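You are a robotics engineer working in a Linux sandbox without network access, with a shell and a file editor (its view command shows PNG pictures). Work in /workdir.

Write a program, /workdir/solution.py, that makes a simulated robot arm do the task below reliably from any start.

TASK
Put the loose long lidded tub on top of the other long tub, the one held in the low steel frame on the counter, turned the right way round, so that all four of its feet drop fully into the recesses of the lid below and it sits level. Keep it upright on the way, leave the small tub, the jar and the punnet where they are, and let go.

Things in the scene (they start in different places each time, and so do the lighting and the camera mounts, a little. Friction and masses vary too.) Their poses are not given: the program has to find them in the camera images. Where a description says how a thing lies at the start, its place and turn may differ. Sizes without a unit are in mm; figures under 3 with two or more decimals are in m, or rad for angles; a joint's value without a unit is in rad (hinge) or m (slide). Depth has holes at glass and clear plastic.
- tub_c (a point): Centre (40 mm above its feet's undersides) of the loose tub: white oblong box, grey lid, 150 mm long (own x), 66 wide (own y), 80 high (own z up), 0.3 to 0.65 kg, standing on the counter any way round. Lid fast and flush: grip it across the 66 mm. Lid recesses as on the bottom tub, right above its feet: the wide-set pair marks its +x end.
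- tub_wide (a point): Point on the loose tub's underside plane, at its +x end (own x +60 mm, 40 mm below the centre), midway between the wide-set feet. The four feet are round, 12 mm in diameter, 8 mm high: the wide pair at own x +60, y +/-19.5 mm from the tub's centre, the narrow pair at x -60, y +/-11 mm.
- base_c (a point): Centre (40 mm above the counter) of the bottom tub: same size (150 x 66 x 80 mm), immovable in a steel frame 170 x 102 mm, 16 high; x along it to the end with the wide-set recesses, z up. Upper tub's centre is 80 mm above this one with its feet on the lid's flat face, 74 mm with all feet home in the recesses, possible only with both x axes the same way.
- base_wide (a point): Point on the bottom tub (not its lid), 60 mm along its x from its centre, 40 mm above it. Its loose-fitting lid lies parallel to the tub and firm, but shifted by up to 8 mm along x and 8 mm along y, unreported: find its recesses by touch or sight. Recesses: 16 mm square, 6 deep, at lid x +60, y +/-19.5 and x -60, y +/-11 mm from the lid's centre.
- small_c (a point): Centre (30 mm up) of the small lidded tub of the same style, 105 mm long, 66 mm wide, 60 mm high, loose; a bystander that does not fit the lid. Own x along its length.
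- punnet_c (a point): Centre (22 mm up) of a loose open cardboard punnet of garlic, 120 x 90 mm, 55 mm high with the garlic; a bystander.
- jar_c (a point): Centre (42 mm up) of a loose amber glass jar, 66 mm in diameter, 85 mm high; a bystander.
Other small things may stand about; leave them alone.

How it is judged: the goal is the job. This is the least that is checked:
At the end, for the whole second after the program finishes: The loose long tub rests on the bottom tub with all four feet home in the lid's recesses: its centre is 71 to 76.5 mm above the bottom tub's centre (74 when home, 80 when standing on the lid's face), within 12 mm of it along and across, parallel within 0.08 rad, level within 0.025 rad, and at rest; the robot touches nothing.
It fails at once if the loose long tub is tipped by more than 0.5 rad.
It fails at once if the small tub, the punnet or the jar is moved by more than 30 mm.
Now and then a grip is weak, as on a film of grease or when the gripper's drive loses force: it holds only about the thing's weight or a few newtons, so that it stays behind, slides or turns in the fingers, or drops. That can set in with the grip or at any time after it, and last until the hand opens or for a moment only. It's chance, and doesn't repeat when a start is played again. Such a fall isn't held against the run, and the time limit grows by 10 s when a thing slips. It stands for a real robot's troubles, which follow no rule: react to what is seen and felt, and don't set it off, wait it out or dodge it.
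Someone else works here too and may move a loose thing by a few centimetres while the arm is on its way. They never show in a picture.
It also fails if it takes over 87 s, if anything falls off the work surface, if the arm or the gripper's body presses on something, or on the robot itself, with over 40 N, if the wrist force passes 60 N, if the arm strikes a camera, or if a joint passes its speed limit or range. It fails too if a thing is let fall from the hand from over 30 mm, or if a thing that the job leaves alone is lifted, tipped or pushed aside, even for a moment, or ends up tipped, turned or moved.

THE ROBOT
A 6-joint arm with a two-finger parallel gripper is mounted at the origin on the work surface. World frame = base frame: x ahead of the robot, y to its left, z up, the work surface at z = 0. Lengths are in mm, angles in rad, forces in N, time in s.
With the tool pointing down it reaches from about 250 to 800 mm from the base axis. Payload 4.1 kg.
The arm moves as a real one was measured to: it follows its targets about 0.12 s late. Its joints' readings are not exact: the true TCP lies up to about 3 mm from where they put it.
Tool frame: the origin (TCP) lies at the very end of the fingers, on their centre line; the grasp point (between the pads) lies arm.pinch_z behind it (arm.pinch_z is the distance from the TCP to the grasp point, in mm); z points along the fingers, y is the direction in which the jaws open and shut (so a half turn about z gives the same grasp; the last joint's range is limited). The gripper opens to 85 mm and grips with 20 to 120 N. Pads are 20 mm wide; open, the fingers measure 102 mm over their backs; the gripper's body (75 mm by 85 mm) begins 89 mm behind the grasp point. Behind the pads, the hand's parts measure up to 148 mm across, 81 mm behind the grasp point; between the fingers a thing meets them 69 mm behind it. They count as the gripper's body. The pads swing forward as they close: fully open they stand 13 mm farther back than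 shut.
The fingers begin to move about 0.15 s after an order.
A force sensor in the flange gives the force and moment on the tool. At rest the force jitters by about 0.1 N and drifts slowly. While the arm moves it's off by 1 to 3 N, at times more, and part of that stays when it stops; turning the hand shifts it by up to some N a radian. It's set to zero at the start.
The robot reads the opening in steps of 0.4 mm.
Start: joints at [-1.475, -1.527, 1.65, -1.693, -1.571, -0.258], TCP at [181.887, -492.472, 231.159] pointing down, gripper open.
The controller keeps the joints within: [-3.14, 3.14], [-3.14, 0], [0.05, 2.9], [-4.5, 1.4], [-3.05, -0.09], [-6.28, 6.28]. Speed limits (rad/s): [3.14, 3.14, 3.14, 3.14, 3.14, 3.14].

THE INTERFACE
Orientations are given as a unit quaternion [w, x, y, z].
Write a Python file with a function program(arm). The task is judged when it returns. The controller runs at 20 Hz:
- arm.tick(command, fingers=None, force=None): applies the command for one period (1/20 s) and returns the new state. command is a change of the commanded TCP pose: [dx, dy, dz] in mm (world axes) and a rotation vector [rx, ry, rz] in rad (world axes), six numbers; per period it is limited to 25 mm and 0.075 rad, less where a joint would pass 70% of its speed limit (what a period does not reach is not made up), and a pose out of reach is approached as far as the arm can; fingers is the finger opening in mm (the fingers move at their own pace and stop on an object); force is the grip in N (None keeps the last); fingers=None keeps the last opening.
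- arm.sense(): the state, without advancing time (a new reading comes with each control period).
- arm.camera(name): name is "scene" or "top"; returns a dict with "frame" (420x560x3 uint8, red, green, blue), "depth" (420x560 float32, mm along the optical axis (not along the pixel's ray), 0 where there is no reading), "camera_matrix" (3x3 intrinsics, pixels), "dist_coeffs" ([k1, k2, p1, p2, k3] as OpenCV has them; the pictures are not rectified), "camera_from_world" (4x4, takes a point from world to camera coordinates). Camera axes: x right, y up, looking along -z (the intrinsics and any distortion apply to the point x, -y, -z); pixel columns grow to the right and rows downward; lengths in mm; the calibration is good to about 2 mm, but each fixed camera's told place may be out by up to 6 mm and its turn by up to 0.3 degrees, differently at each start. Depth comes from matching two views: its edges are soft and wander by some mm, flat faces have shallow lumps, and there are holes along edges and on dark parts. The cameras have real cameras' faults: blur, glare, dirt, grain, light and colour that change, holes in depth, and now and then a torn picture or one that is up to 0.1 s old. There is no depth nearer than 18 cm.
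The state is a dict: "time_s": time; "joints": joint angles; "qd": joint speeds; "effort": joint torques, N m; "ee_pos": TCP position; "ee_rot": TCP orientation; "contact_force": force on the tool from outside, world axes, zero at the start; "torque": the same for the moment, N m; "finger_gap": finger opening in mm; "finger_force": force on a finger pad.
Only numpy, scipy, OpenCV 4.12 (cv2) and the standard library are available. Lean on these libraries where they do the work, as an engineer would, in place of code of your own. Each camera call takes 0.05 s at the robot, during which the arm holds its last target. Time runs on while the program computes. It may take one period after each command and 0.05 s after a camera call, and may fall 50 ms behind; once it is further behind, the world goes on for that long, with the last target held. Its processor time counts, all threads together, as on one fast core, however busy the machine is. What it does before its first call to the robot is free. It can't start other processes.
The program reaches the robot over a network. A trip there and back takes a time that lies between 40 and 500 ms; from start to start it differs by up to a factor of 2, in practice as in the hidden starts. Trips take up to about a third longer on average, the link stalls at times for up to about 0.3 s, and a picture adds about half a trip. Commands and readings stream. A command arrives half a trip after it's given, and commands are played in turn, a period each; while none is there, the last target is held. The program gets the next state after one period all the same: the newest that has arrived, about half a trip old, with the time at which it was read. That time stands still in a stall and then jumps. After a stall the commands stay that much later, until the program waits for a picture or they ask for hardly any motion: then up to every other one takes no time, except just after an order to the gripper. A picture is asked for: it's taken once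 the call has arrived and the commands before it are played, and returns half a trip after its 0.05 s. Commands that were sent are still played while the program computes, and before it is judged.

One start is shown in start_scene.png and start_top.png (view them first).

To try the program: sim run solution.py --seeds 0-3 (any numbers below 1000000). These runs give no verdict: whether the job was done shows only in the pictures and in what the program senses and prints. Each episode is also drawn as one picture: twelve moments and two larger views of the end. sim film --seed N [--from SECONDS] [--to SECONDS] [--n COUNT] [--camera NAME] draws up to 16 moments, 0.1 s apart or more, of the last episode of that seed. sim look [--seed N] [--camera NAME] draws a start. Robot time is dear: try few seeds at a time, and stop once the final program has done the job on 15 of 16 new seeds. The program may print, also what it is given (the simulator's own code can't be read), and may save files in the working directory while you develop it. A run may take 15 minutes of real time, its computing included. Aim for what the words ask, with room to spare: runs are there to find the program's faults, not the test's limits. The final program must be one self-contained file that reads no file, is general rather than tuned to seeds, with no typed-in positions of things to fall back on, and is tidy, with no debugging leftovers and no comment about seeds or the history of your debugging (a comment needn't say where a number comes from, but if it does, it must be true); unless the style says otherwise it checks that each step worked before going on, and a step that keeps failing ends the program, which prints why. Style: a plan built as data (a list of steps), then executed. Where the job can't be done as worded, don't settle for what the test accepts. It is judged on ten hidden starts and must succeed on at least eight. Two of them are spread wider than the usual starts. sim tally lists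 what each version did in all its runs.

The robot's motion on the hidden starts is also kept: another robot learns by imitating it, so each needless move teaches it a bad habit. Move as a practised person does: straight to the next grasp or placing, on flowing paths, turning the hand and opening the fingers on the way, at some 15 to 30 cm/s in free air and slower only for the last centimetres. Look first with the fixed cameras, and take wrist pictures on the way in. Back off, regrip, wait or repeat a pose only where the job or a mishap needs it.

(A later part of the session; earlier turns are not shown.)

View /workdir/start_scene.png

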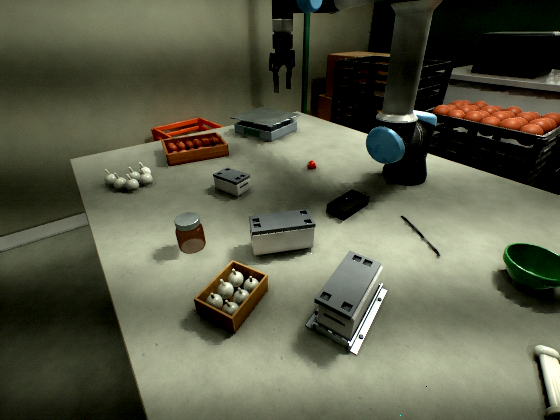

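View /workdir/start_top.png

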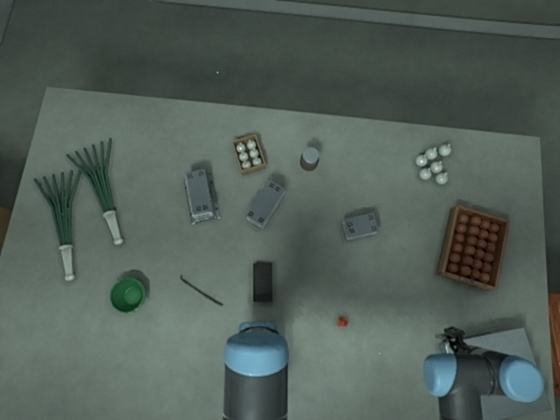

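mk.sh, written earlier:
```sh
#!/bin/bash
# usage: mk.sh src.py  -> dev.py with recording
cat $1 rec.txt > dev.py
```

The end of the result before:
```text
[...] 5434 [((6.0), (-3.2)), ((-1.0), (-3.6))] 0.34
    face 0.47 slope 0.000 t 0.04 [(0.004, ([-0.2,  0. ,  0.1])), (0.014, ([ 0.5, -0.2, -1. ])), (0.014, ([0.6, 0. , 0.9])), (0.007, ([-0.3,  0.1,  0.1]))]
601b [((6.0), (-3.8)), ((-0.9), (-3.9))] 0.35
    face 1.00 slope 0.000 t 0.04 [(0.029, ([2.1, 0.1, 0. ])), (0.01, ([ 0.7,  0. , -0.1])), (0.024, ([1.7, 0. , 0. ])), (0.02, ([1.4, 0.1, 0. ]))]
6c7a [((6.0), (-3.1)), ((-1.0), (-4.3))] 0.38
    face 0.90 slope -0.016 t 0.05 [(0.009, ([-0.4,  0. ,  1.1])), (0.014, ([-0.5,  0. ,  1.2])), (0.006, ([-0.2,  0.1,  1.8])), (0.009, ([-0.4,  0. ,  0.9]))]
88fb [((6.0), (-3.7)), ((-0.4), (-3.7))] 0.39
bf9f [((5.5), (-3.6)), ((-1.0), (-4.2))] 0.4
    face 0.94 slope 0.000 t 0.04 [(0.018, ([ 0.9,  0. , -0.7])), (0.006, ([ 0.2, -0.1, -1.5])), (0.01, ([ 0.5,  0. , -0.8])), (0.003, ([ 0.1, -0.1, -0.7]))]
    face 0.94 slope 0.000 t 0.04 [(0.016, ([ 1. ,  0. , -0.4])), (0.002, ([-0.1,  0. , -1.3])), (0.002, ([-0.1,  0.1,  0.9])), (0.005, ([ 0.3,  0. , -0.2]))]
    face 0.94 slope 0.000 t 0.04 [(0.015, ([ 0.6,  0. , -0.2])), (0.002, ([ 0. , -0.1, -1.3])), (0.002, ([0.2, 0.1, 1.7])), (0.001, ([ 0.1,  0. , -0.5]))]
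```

```bash
cd /workdir; cat > inj_pitch.txt <<'E'

_g=Job.grasp_pose
def _gp(s,shift=0.0):
    p=_g(s,shift)
    if s.grip is None: p=p*Pose(np.array([0,0,-10.]),Rotation.from_rotvec([0,0.16,0]))
    return p
Job.grasp_pose=_gp
E
cat solution.py rec.txt inj_pitch.txt > dev.py; sim run dev.py --seeds 8-9; cat solution.py rec.txt inj_bias.txt > dev.py; sim run dev.py --seeds 6
```

```text
seed 8: ran (13.26 s, 0.58 s of it while the program computed)
  peaks (forces smoothed over 0.04 s; joint_speed as a share of its limit): {'wrist_N': 24.74, 'joint_speed': 0.37}; upsets: ['tub was moved 16 mm at 2.0 s']
  printed:
      [survey 0.0 #0] 
      [approach 2.5 #36] 
      [find tub 2.9 #36] (([ 433.7, -336.2,   80. ]), (0, 85.0))
      [grasp 4.4 #64] [  5.1   0.  -32.8]
      [carry 7.9 #133] 
      [align 8.9 #150] ('grip', ([  6.5,   0.8, -32.6]), 'tilt 0.149', 'feet 3.8', ([0., 0., 0.]))
      [seat 10.2 #177] ('grip', ([  6.5,   0.8, -32.6]), 'tilt 0.149', 'feet -6.1', ([-5.5, -1.3, 20.7]))
      [release 11.5 #202] 
    done: the tub sits home
      [verify 11.9 #202] 
    rec 9fbe
seed 9: ran (13.29 s, 0.69 s of it while the program computed)
  peaks (forces smoothed over 0.04 s; joint_speed as a share of its limit): {'wrist_N': 15.98, 'joint_speed': 0.52}; upsets: ['tub was moved 22 mm at 3.2 s']
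  printed:
      [survey 0.0 #0] 
      [approach 3.8 #62] 
      [find tub 4.0 #62] (([501.1,  36.8,  80. ]), (0, 85.0))
      [grasp 5.5 #90] [  5.1   0.  -32.6]
      [carry 8.2 #143] 
      [align 9.2 #159] ('grip', ([  9. ,  -2. , -32.1]), 'tilt 0.146', 'feet 3.1', ([0., 0., 0.]))
      [seat 10.5 #186] ('grip', ([  9. ,  -2. , -32.1]), 'tilt 0.146', 'feet -6.3', ([-3.4,  1.6, 13.5]))
      [release 11.7 #210] 
    done: the tub sits home
      [verify 11.9 #210] 
    rec c64a
seed 8 drawn, picture: /workdir/pics/film_22_8.png
seed 9 drawn, picture: /workdir/pics/film_22_9.png
2 run
seed 6: ran (18.22 s, 0.71 s of it while the program computed)
  peaks (forces smoothed over 0.04 s; joint_speed as a share of its limit): {'wrist_N': 18.26, 'joint_speed': 0.4}
  printed:
      [survey 0.0 #0] 
      [approach 4.5 #73] 
      [find tub 4.9 #73] (([490.1, 234.5,  80. ]), (0, 85.0))
      [grasp 6.5 #101] [  0.   0. -43.]
      [carry 9.6 #163] 
      [align 10.7 #180] ('grip', ([  6.7,  -2.6, -43. ]), 'tilt 0.000', 'feet 4.9', ([0., 0., 0.]))
      [seat 11.3 #192] ('grip', ([  6.7,  -2.6, -43. ]), 'tilt 0.000', 'feet 0.0', ([-1.4,  2.2, 10.2]))
    seat: the feet came down on the lid's face
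      [align 11.9 #199] ('grip', ([  6.4,  -3.1, -43. ]), 'tilt 0.000', 'feet 0.4', ([ 0.5, -0.1,  1.1]))
      [seat 14.9 #260] ('grip', ([  6.4,  -3.1, -43. ]), 'tilt 0.000', 'feet -5.9', ([-0.6,  2.7, 10.8]))
      [release 16.5 #291] 
    done: the tub sits home
      [verify 16.8 #291] 
    rec 98f5
seed 6 drawn, picture: /workdir/pics/film_23_6.png
1 run
```

```bash
cd /workdir; sed -n '/^class Job/,$p' solution.py; awk 'length>120' solution.py; sim run solution.py --seeds 100-107
```

```text
class Job:
    """What is known of the scene, and the steps of the plan."""

    def __init__(self, arm):
        self.arm, self.hand = arm, Hand(arm)
        self.cameras = {}
        self.base = self.tub = None    # lid poses
        self.grip = None               # the held tub's lid in the tool frame
        self.obstacles = None          # points of other things that fingers could hit
        self.free_force = None         # force reading with the tub hanging free
        self.misses = 0                # times the feet came down beside the recesses

    def look(self, name="scene"):
        shot = self.arm.camera(name)
        self.hand.state = self.arm.sense()
        return View(self.cameras[name], shot, self.hand.sensed)

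    def holding(self):
        return abs(self.hand.gap - WIDTH) < 8

    def dropped(self):
        return None if self.holding() else "the tub slipped out of the fingers"

    def feet_gap(self, lid):
        """Height of the tub's feet over the bottom lid's face: -RECESS_DEPTH when home."""
        return lid.pos[2] - HEIGHT - self.base.pos[2]

    def over_base(self, gap):
        """The tool pose that holds the feet gap above the bottom lid, over their recesses."""
        return self.base.moved(z=HEIGHT + gap) * self.grip.inv()

    def grasp_pose(self, shift=0.0):
        """The tool pose across the tub, whichever of its two turns is nearer."""
        half_turn = np.pi * (abs(wrap(self.tub.yaw - self.hand.target[5])) > np.pi / 2)
        pose = self.tub.moved(x=shift, z=-GRASP_DEPTH - self.arm.pinch_z, yaw=half_turn)
        return Pose(pose.pos, pose.rot * TOOL_DOWN)

    def roomiest_grasp(self):
        """The shift along the tub and the opening that keep the fingers clear of its neighbours."""
        x, y, z = self.tub.local(self.obstacles).T
        beside = (z > -GRASP_DEPTH - self.arm.pinch_z) & (beyond_outline(self.tub, self.obstacles) > 7)

        def crowding(choice):
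            shift, opening = choice
            return max(3, np.sum(beside & (abs(x - shift) < 18) & (abs(y) < opening / 2 + FINGER_THICKNESS + 7)))
        return min([(shift, opening) for shift in (0, 15, -15, 30, -30) for opening in (OPEN, OPEN - 7)], key=crowding)

    def survey(self):
        """Find both long lids, bring the cameras into agreement, and tell which tub is framed."""
        shots = {name: self.arm.camera(name) for name in ("top", "scene")}
        self.cameras = {name: Camera(shot) for name, shot in shots.items()}
        views = [View(self.cameras[name], shot) for name, shot in shots.items()]
        sightings = []
        outlines = (found for view in views for found in lid_outlines(view.standing(HEIGHT - 10, HEIGHT + 6), 5))
        for outline in outlines:
            fits = [read_either_way(view, outline) for view in views]
            best, match = max(fits, key=lambda fit: fit[1])
            if match > GOOD_MATCH + 0.15 and all(beyond_outline(other, best.pos) > 0 for other, _ in sightings):
                agreeing = [lid if score > GOOD_MATCH and abs(wrap(lid.yaw - best.yaw)) < 0.05 else None
                            for lid, score in fits]
                sightings.append((best, agreeing))
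            if len(sightings) == 2:
                break
        else:
            raise StepFailed(f"saw {len(sightings)} of the two long tubs")

        changes = split_difference([lids for _, lids in sightings if all(lids)])
        for camera, change in zip(self.cameras.values(), changes):
            camera.correct(change)
        top, scene = (View(self.cameras[name], shot) for name, shot in shots.items())
        lids = []
        for _, seen in sightings:
            seen = [change * lid for change, lid in zip(changes, seen) if lid]
            lids.append(midway(seen[0], seen[-1]))

        framed = [frame_ledge(scene, lid) + 2 * frame_detail(top, lid) for lid in lids]
        if abs(framed[0] - framed[1]) < 0.3:
            raise StepFailed("cannot tell which tub stands in the frame")
        self.tub, self.base = (lids[i] for i in np.argsort(framed))
        others = top.standing(30, HEIGHT + 20)
        self.obstacles = others[beyond_outline(self.tub, others) > 7]

    def approach(self):
        """Bring the open hand over the tub, turning on the way."""
        here, over = self.hand.commanded, self.grasp_pose().at_height(self.tub.pos[2] + LOOK_GAP)
        distance = np.linalg.norm((over.pos - here.pos)[:2])
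        travel = over.pos[2] + min(40.0, distance / 4)
        self.hand.glide([(here.at_height(max(here.pos[2], travel)), MEDIUM), (over.at_height(travel), FAST),
                         (over, FAST)], 0.6, fingers=OPEN)

    def find_tub(self, radius=170.0, camera="scene"):
        """See where the loose tub stands now: it may have been moved, or dropped."""
        view = self.look(camera)
        points = view.standing(HEIGHT - 12, 2 * HEIGHT + 25)
        points = points[np.linalg.norm((points - self.tub.pos)[:, :2], axis=1) < radius]
        on_base_lid = (beyond_outline(self.base, points) < 8) & (points[:, 2] < HEIGHT + 15)
        points = points[~on_base_lid & view.clear(points)]
        fits = [(None, 0.0)]
        for outline in lid_outlines(points, 3) + [Pose(self.tub.pos, turn(self.tub.yaw))]:
            inside = points[beyond_outline(outline, points) < -8]
            if len(inside) < 30:
                continue
            face = on_face(view, outline.at_height(np.median(inside[:, 2])), 35, may_roll=True)
            if face:
                on_counter = abs(face.pos[2] - HEIGHT) < 2.5
                fits.append(read_either_way(view, outline.at_height(HEIGHT) if on_counter else face))
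            if fits[-1][1] > SURE_MATCH:
                break
        lid, match = max(fits, key=lambda fit: fit[1])
        if match < GOOD_MATCH + 0.1:
            raise StepFailed("the loose tub is not to be seen")
        if not REACH[0] < np.linalg.norm(lid.pos[:2]) < REACH[1]:
            raise StepFailed("the loose tub is out of reach")
        others = view.standing(30, HEIGHT + 10)
        self.tub, self.obstacles = lid, np.vstack([self.obstacles, others[beyond_outline(lid, others) > 10]])

    def grasp(self):
        hand = self.hand
        shift, opening = self.roomiest_grasp()
        pose = self.grasp_pose(shift)
        entry = pose.moved(z=-GRASP_DEPTH - self.arm.pinch_z - 12)
        hand.glide([(entry, MEDIUM), (pose, MEDIUM)], 0.35, fingers=opening)
        hand.tick(fingers=SHUT, force=GRIP_FORCE)
        hand.wait_for(lambda: hand.state["finger_force"] > GRIP_FORCE / 2 or hand.gap < WIDTH - 8, 1.5)
        hand.tick()
        if not self.holding():
            raise StepFailed(f"the fingers stopped at {hand.gap:.0f} mm, not on the tub's width")
        # Closing centres and squares the tub between the pads.
        lid = hand.sensed.inv() * self.tub
        self.grip = Pose(lid.pos * [1, 0, 1], turn(np.pi * (abs(lid.yaw) > np.pi / 2)) * TOOL_DOWN)
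        self.misses = 0

    def carry(self):
        """Lift the tub and swing it over the bottom one, wide end to wide end."""
        here = self.hand.commanded
        stacked = self.feet_gap(self.tub) > -2 * RECESS_DEPTH
        cruise, end = (self.over_base(gap) for gap in ((10.0, 10.0) if stacked else (CARRY_GAP, ALIGN_GAP)))
        speed = MEDIUM if stacked else FAST
        self.hand.glide([(here.at_height(cruise.pos[2]), 0.8 * speed), (cruise, speed), (end, MEDIUM)],
                        0.6, self.dropped)

    def align(self):
        """Measure how the tub sits in the hand, and bring its feet just over the recesses."""
        hand = self.hand
        hand.arrive(2.0)
        for _ in range(3):
            view = self.look()
            lid = measure_raised_tub(view, hand.sensed * self.grip)
            if lid or not self.holding():
                break
        if not lid or not self.holding():
            raise StepFailed(self.dropped() or "the tub in the hand is not to be seen")
        self.grip = hand.sensed.inv() * lid
        here, goal = hand.commanded, self.over_base(TOUCH_GAP)
        sideways = np.linalg.norm((goal.pos - here.pos)[:2]) + LENGTH / 2 * (goal.rot * here.rot.inv()).magnitude()
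        route = [(self.over_base(TOUCH_GAP + 3), SLOW), (goal, SLOW / 2)]
        if self.feet_gap(lid) < TOUCH_GAP + 3:
            raised = goal.pos[2] + sideways / 4
            route = [(here.at_height(raised), SLOW), (goal.at_height(raised), SLOW), (goal, SLOW / 2)]
        hand.glide(route, 0.3, self.dropped)
        if not self.misses:
            self.free_force = hand.force

    def lower(self):
        """Lower the tub by touch; true if its feet went into the recesses."""
        self.hand.press_down(self.over_base(-RECESS_DEPTH - 2).pos[2], self.free_force)
        if not self.holding():
            raise StepFailed(self.dropped())
        return self.feet_gap(self.hand.sensed * self.grip) < -RECESS_DEPTH / 2

    def feel_for_recesses(self):
        """Slide the feet over the lid on a widening spiral until they drop or catch."""
        hand = self.hand
        centre = hand.target[:2].copy()
        pitch, widest, speed = 2.8, 7.0, 6.0
        for distance in np.arange(0, np.pi * widest ** 2 / pitch, speed * PERIOD):
            load = hand.force - self.free_force
            sideways = np.linalg.norm(load[:2])
            if load[2] < TOUCH_FORCE / 4 or sideways > BUMP_FORCE / 2 or not self.holding():
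                relief = load[:2] / max(sideways, BUMP_FORCE / 2)
                found = np.r_[hand.sensed.pos[:2] + relief, hand.target[2]]
                hand.glide([(Pose(found, hand.commanded.rot), SLOW)], 0.15)
                return
            angle = np.sqrt(4 * np.pi * distance / pitch)
            point = centre + pitch * angle / (2 * np.pi) * np.array([np.cos(angle), np.sin(angle)])
            hand.shift(np.r_[point - hand.target[:2], 0.004 * (load[2] - 1.5 * TOUCH_FORCE)])

    def seat(self):
        if self.lower():
            return
        self.misses += 1
        if self.misses == 1:
            raise StepFailed("the feet came down on the lid's face")
        self.feel_for_recesses()
        if not self.lower():
            print("seat: the feet do not feel home; letting go to look")

    def release(self):
        """Open, and rise clear of the tub."""
        hand = self.hand
        self.tub = hand.sensed * self.grip
        hand.tick(fingers=OPEN)
        if not hand.wait_for(lambda: hand.gap > WIDTH + 6, 2.0):
            raise StepFailed("the fingers do not open")
        hand.glide([(hand.commanded.at_height(self.base.pos[2] + HEIGHT + LOOK_GAP), MEDIUM)], 0.4)

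    def verify(self):
        """Both ends of the upper lid must lie lower than they would on the bottom lid's face."""
        view, home = self.look(), self.base.moved(z=HEIGHT - RECESS_DEPTH)
        points = view.near(home, [LENGTH / 2 - 10, WIDTH / 2 - 11, 25])
        ends = [points[side * points[:, 0] > 20, 2] for side in (1, -1)]
        heights = [np.median(end) for end in ends if len(end) > 10]
        lid = measure_raised_tub(view, home)
        if not heights or not lid or np.linalg.norm(home.local(lid.pos)[:2]) > 7:
            raise StepFailed("the tub is not square on the bottom tub")
        if max(heights) > RECESS_DEPTH / 3 + 0.2:
            raise StepFailed(f"the tub sits {max(heights):.1f} mm high")
        print("done: the tub sits home")

    def back_off(self):
        """Open and rise out of a grasp that did not take."""
        self.hand.tick(fingers=OPEN)
        self.hand.wait_for(lambda: self.hand.gap > WIDTH + 6, 2.0)
        self.hand.glide([(self.hand.commanded.at_height(self.tub.pos[2] + LOOK_GAP), MEDIUM)], 0.4)

    def search(self):
        """Look for the tub all round; if the hand hides it, raise the hand and use both cameras."""
        self.hand.tick(fingers=OPEN)
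        self.tub = Pose(self.hand.sensed.pos, self.tub.rot).at_height(HEIGHT)
        for camera, rise in (("scene", 0), ("scene", 90), ("top", 0)):
            if rise:
                self.hand.glide([(self.hand.commanded.at_height(self.hand.target[2] + rise), FAST)], 0.4)
            try:
                return self.find_tub(radius=400.0, camera=camera)
            except StepFailed as failure:
                reason = failure
        raise reason

    def fetch_again(self):
        self.search()
        close = np.linalg.norm((self.tub.pos - self.hand.sensed.pos)[:2]) < 40
        return "grasp" if close else "approach"

    def grasp_again(self):
        self.back_off()
        return "find tub"

    def carry_on(self):
        return None if self.holding() else self.fetch_again()

    def align_again(self):
        return "align" if self.holding() else self.fetch_again()


# ------------------------------------------------------------------ the plan

@dataclass(frozen=True)
class Step:
    name: str
    action: Callable                    # raises StepFailed if its check fails
    recover: Optional[Callable] = None  # may name the step to go on with; otherwise this one is repeated
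    tries: int = 4


PLAN = [
    Step("survey", Job.survey),
    Step("approach", Job.approach, tries=1),
    Step("find tub", Job.find_tub, Job.fetch_again),
    Step("grasp", Job.grasp, Job.grasp_again),
    Step("carry", Job.carry, Job.carry_on),
    Step("align", Job.align, Job.align_again),
    Step("seat", Job.seat, Job.align_again),
    Step("release", Job.release),
    Step("verify", Job.verify, Job.fetch_again),
]


def program(arm):
    job = Job(arm)
    names = [step.name for step in PLAN]
    failures = dict.fromkeys(names, 0)
    index = 0
    while index < len(PLAN):
        step = PLAN[index]
        try:
            step.action(job)
            index += 1
        except StepFailed as failure:
            failures[step.name] += 1
            print(f"{step.name}: {failure}")
            if failures[step.name] >= step.tries:
                print(f"giving up: '{step.name}' keeps failing")
                return
            try:
                resume = step.recover(job) if step.recover else None
            except StepFailed as reason:
                print(f"giving up: {reason}")
                return
            index = names.index(resume or step.name)
seed 100: ran (14.56 s, 0.62 s of it while the program computed)
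  peaks (forces smoothed over 0.04 s; joint_speed as a share of its limit): {'wrist_N': 20.78, 'joint_speed': 0.57}
  printed:
    done: the tub sits home
seed 101: ran (13.72 s, 0.57 s of it while the program computed)
  peaks (forces smoothed over 0.04 s; joint_speed as a share of its limit): {'wrist_N': 19.59, 'joint_speed': 0.44}
  printed:
    done: the tub sits home
seed 102: ran (12.79 s, 0.63 s of it while the program computed)
  peaks (forces smoothed over 0.04 s; joint_speed as a share of its limit): {'wrist_N': 15.2, 'joint_speed': 0.25}; upsets: ['tub was moved 26 mm at 2.2 s']
  printed:
    done: the tub sits home
seed 103: ran (15.14 s, 0.57 s of it while the program computed)
  peaks (forces smoothed over 0.04 s; joint_speed as a share of its limit): {'wrist_N': 13.06, 'joint_speed': 0.3}; upsets: ['tub was moved 18 mm at 3.6 s']
  printed:
    done: the tub sits home
seed 104: ran (13.61 s, 0.71 s of it while the program computed)
  peaks (forces smoothed over 0.04 s; joint_speed as a share of its limit): {'wrist_N': 11.75, 'joint_speed': 0.56}
  printed:
    done: the tub sits home
seed 105: ran (15.42 s, 0.65 s of it while the program computed)
  peaks (forces smoothed over 0.04 s; joint_speed as a share of its limit): {'wrist_N': 13.35, 'joint_speed': 0.53}; upsets: ['tub was moved 29 mm at 4.2 s']
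  printed:
    done: the tub sits home
seed 106: ran (15.42 s, 0.57 s of it while the program computed)
  peaks (forces smoothed over 0.04 s; joint_speed as a share of its limit): {'wrist_N': 20.56, 'joint_speed': 0.24}
  printed:
    done: the tub sits home
seed 107: ran (12.99 s, 0.49 s of it while the program computed)
  peaks (forces smoothed over 0.04 s; joint_speed as a share of its limit): {'wrist_N': 20.82, 'joint_speed': 0.55}
  printed:
    done: the tub sits home
seed 100 drawn, picture: /workdir/pics/film_31_100.png
seed 101 drawn, picture: /workdir/pics/film_31_101.png
seed 102 drawn, picture: /workdir/pics/film_31_102.png
seed 103 drawn, picture: /workdir/pics/film_31_103.png
seed 104 drawn, picture: /workdir/pics/film_31_104.png
seed 105 drawn, picture: /workdir/pics/film_31_105.png
seed 106 drawn, picture: /workdir/pics/film_31_106.png
seed 107 drawn, picture: /workdir/pics/film_31_107.png
8 run
```

```bash
cd /workdir; sim run solution.py --seeds 108-115 | grep -v drawn; python3 - <<'E'
import cv2,glob,numpy as np
ims=[cv2.imread(glob.glob(f'pics/film_*_{k}.png')[0])[675+110:675+390,600+170:600+520] for k in range(100,116)]
cv2.imwrite('a.png',cv2.resize(np.vstack([np.hstack(ims[i:i+4]) for i in range(0,16,4)]),None,fx=1.4,fy=1.4,interpolation=cv2.INTER_CUBIC))
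E
sim tally
```

View /workdir/a.png

```text
seed 108: ran (16.77 s, 0.65 s of it while the program computed)
  peaks (forces smoothed over 0.04 s; joint_speed as a share of its limit): {'wrist_N': 19.69, 'joint_speed': 0.52}; upsets: ['tub was moved 27 mm at 2.9 s']
  printed:
    carry: the tub slipped out of the fingers
    done: the tub sits home
seed 109: ran (15.47 s, 0.7 s of it while the program computed)
  peaks (forces smoothed over 0.04 s; joint_speed as a share of its limit): {'wrist_N': 19.61, 'joint_speed': 0.28}
  printed:
    done: the tub sits home
seed 110: ran (14.19 s, 0.67 s of it while the program computed)
  peaks (forces smoothed over 0.04 s; joint_speed as a share of its limit): {'wrist_N': 15.49, 'joint_speed': 0.23}
  printed:
    done: the tub sits home
seed 111: ran (14.51 s, 0.66 s of it while the program computed)
  peaks (forces smoothed over 0.04 s; joint_speed as a share of its limit): {'wrist_N': 13.41, 'joint_speed': 0.36}
  printed:
    done: the tub sits home
seed 112: ran (13.64 s, 0.65 s of it while the program computed)
  peaks (forces smoothed over 0.04 s; joint_speed as a share of its limit): {'wrist_N': 22.55, 'joint_speed': 0.29}
  printed:
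    done: the tub sits home
seed 113: ran (12.83 s, 0.62 s of it while the program computed)
  peaks (forces smoothed over 0.04 s; joint_speed as a share of its limit): {'wrist_N': 15.26, 'joint_speed': 0.17}
  printed:
    done: the tub sits home
seed 114: ran (14.22 s, 0.67 s of it while the program computed)
  peaks (forces smoothed over 0.04 s; joint_speed as a share of its limit): {'wrist_N': 17.96, 'joint_speed': 0.35}
  printed:
    done: the tub sits home
seed 115: ran (13.61 s, 0.58 s of it while the program computed)
  peaks (forces smoothed over 0.04 s; joint_speed as a share of its limit): {'wrist_N': 19.05, 'joint_speed': 0.51}
  printed:
    done: the tub sits home
8 run
version 1, grab.py: 6 runs, on seeds 0-5; peak wrist force 0 N, highest fall 0 mm, largest shift of a thing to be left alone 0 mm
version 2, dev.py: 3 runs, on seeds 0-2; peak wrist force 19 N, highest fall 1 mm, largest shift of a thing to be left alone 0 mm
version 3, dev.py: 6 runs, on seeds 0-5; peak wrist force 20 N, highest fall 0 mm, largest shift of a thing to be left alone 0 mm
version 4, dev.py: 2 runs, on seeds 6-7; peak wrist force 19 N, highest fall 0 mm, largest shift of a thing to be left alone 0 mm
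version 5, dev.py: 1 runs, on seeds 8; peak wrist force 20 N, highest fall 0 mm, largest shift of a thing to be left alone 0 mm
version 6, dev.py: 2 runs, on seeds 4-5; peak wrist force 12 N, highest fall 89 mm, largest shift of a thing to be left alone 1 mm
version 7, dev.py: 2 runs, on seeds 8-9; peak wrist force 25 N, highest fall 0 mm, largest shift of a thing to be left alone 0 mm
version 8, dev.py: 1 runs, on seeds 6; peak wrist force 18 N, highest fall 0 mm, largest shift of a thing to be left alone 0 mm
version 9, solution.py as it stands: 16 runs, on seeds 100-115; peak wrist force 23 N, highest fall 0 mm, largest shift of a thing to be left alone 0 mm
```

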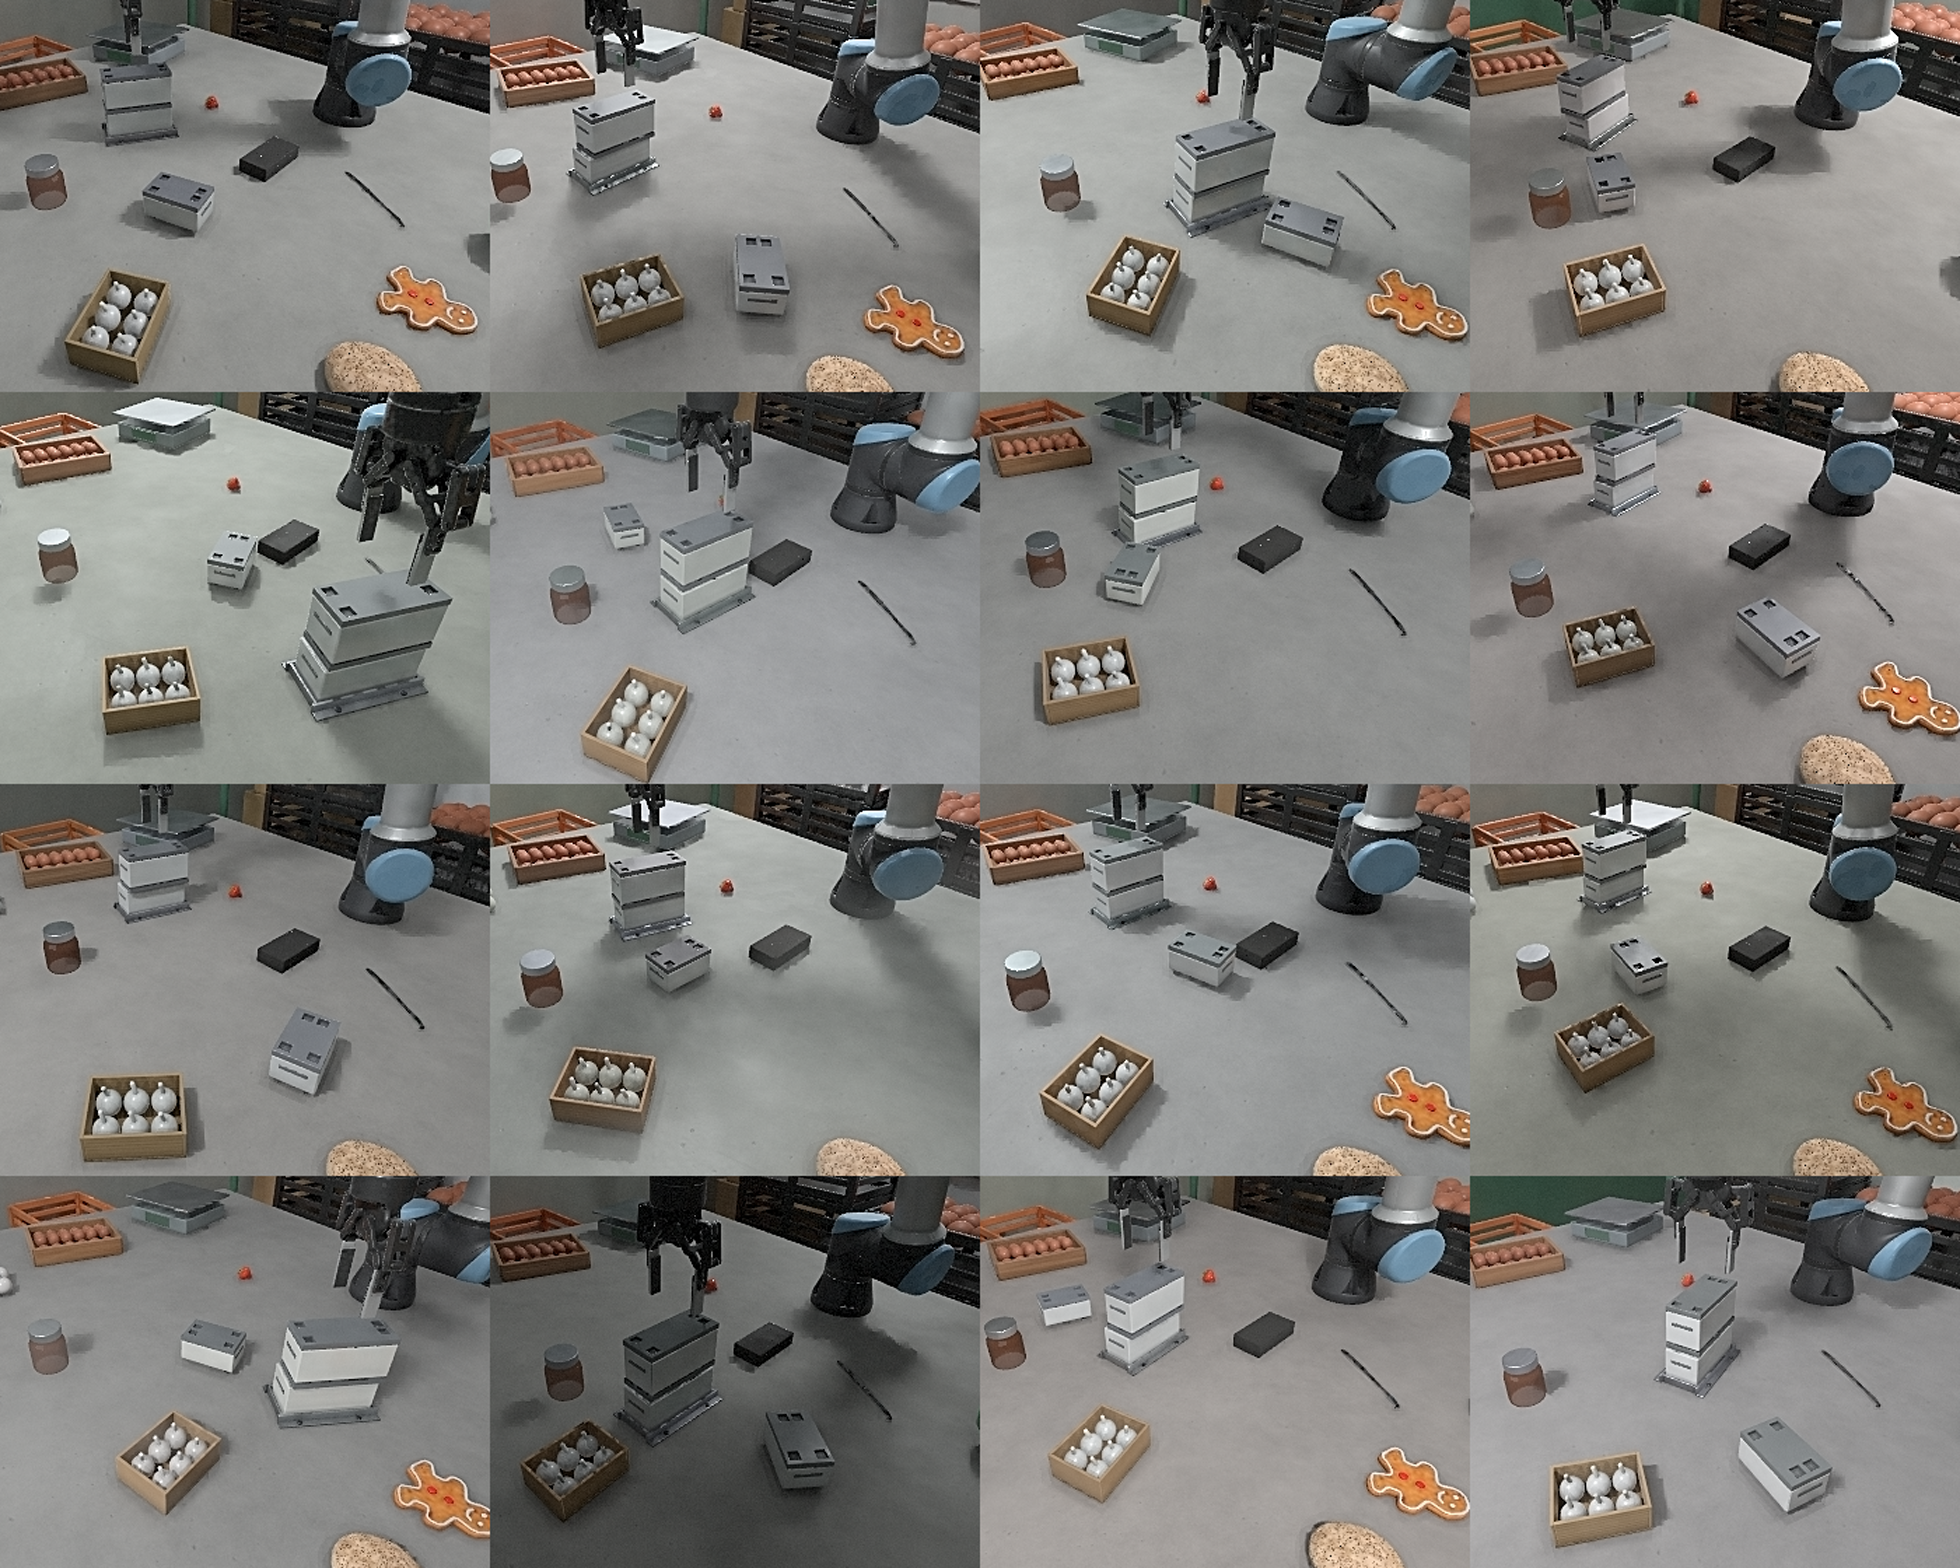

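```bash
cd /workdir; sim film --seed 108 --from 4.5 --to 10 --n 12; cp "$(ls -t pics/*.png | head -1)" b.png; mkdir -p dev_files; mv data rec *.txt t?.py v?.py viz.py per.py crop.py show.py grab.py dev.py mk.sh a.png dev_files/; ls
```

View /workdir/b.png

```text
picture: /workdir/pics/part_0_108.png
b.png
dev_files
pics
solution.py
start_scene.png
start_top.png
```

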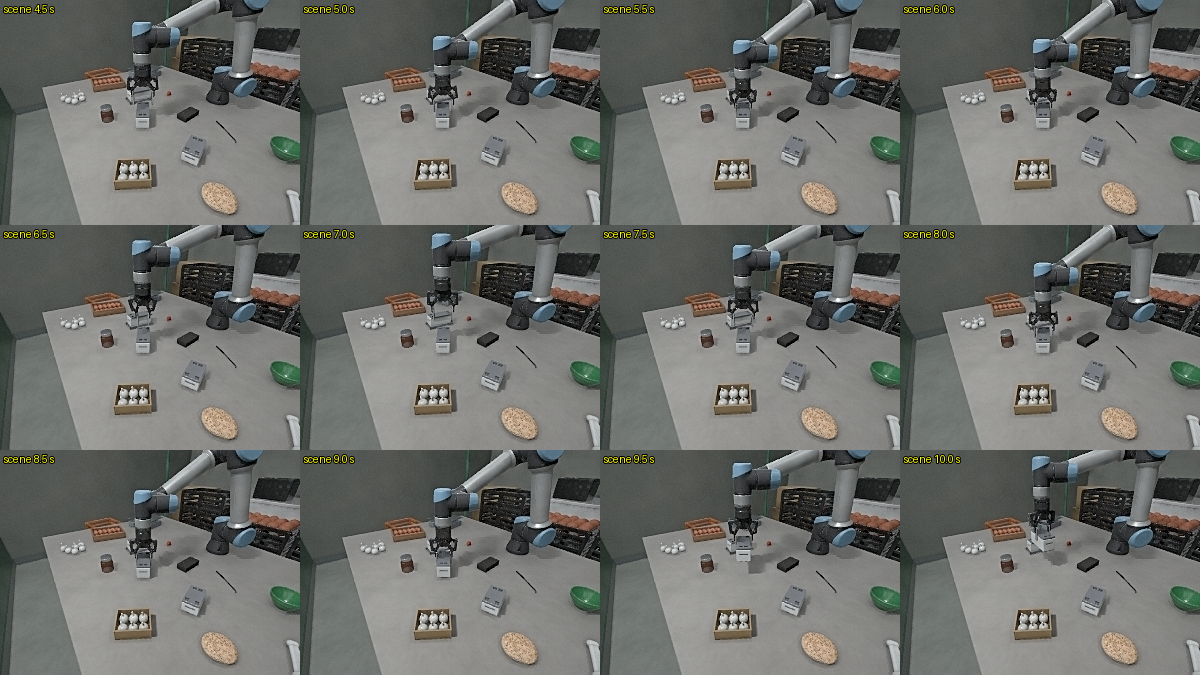

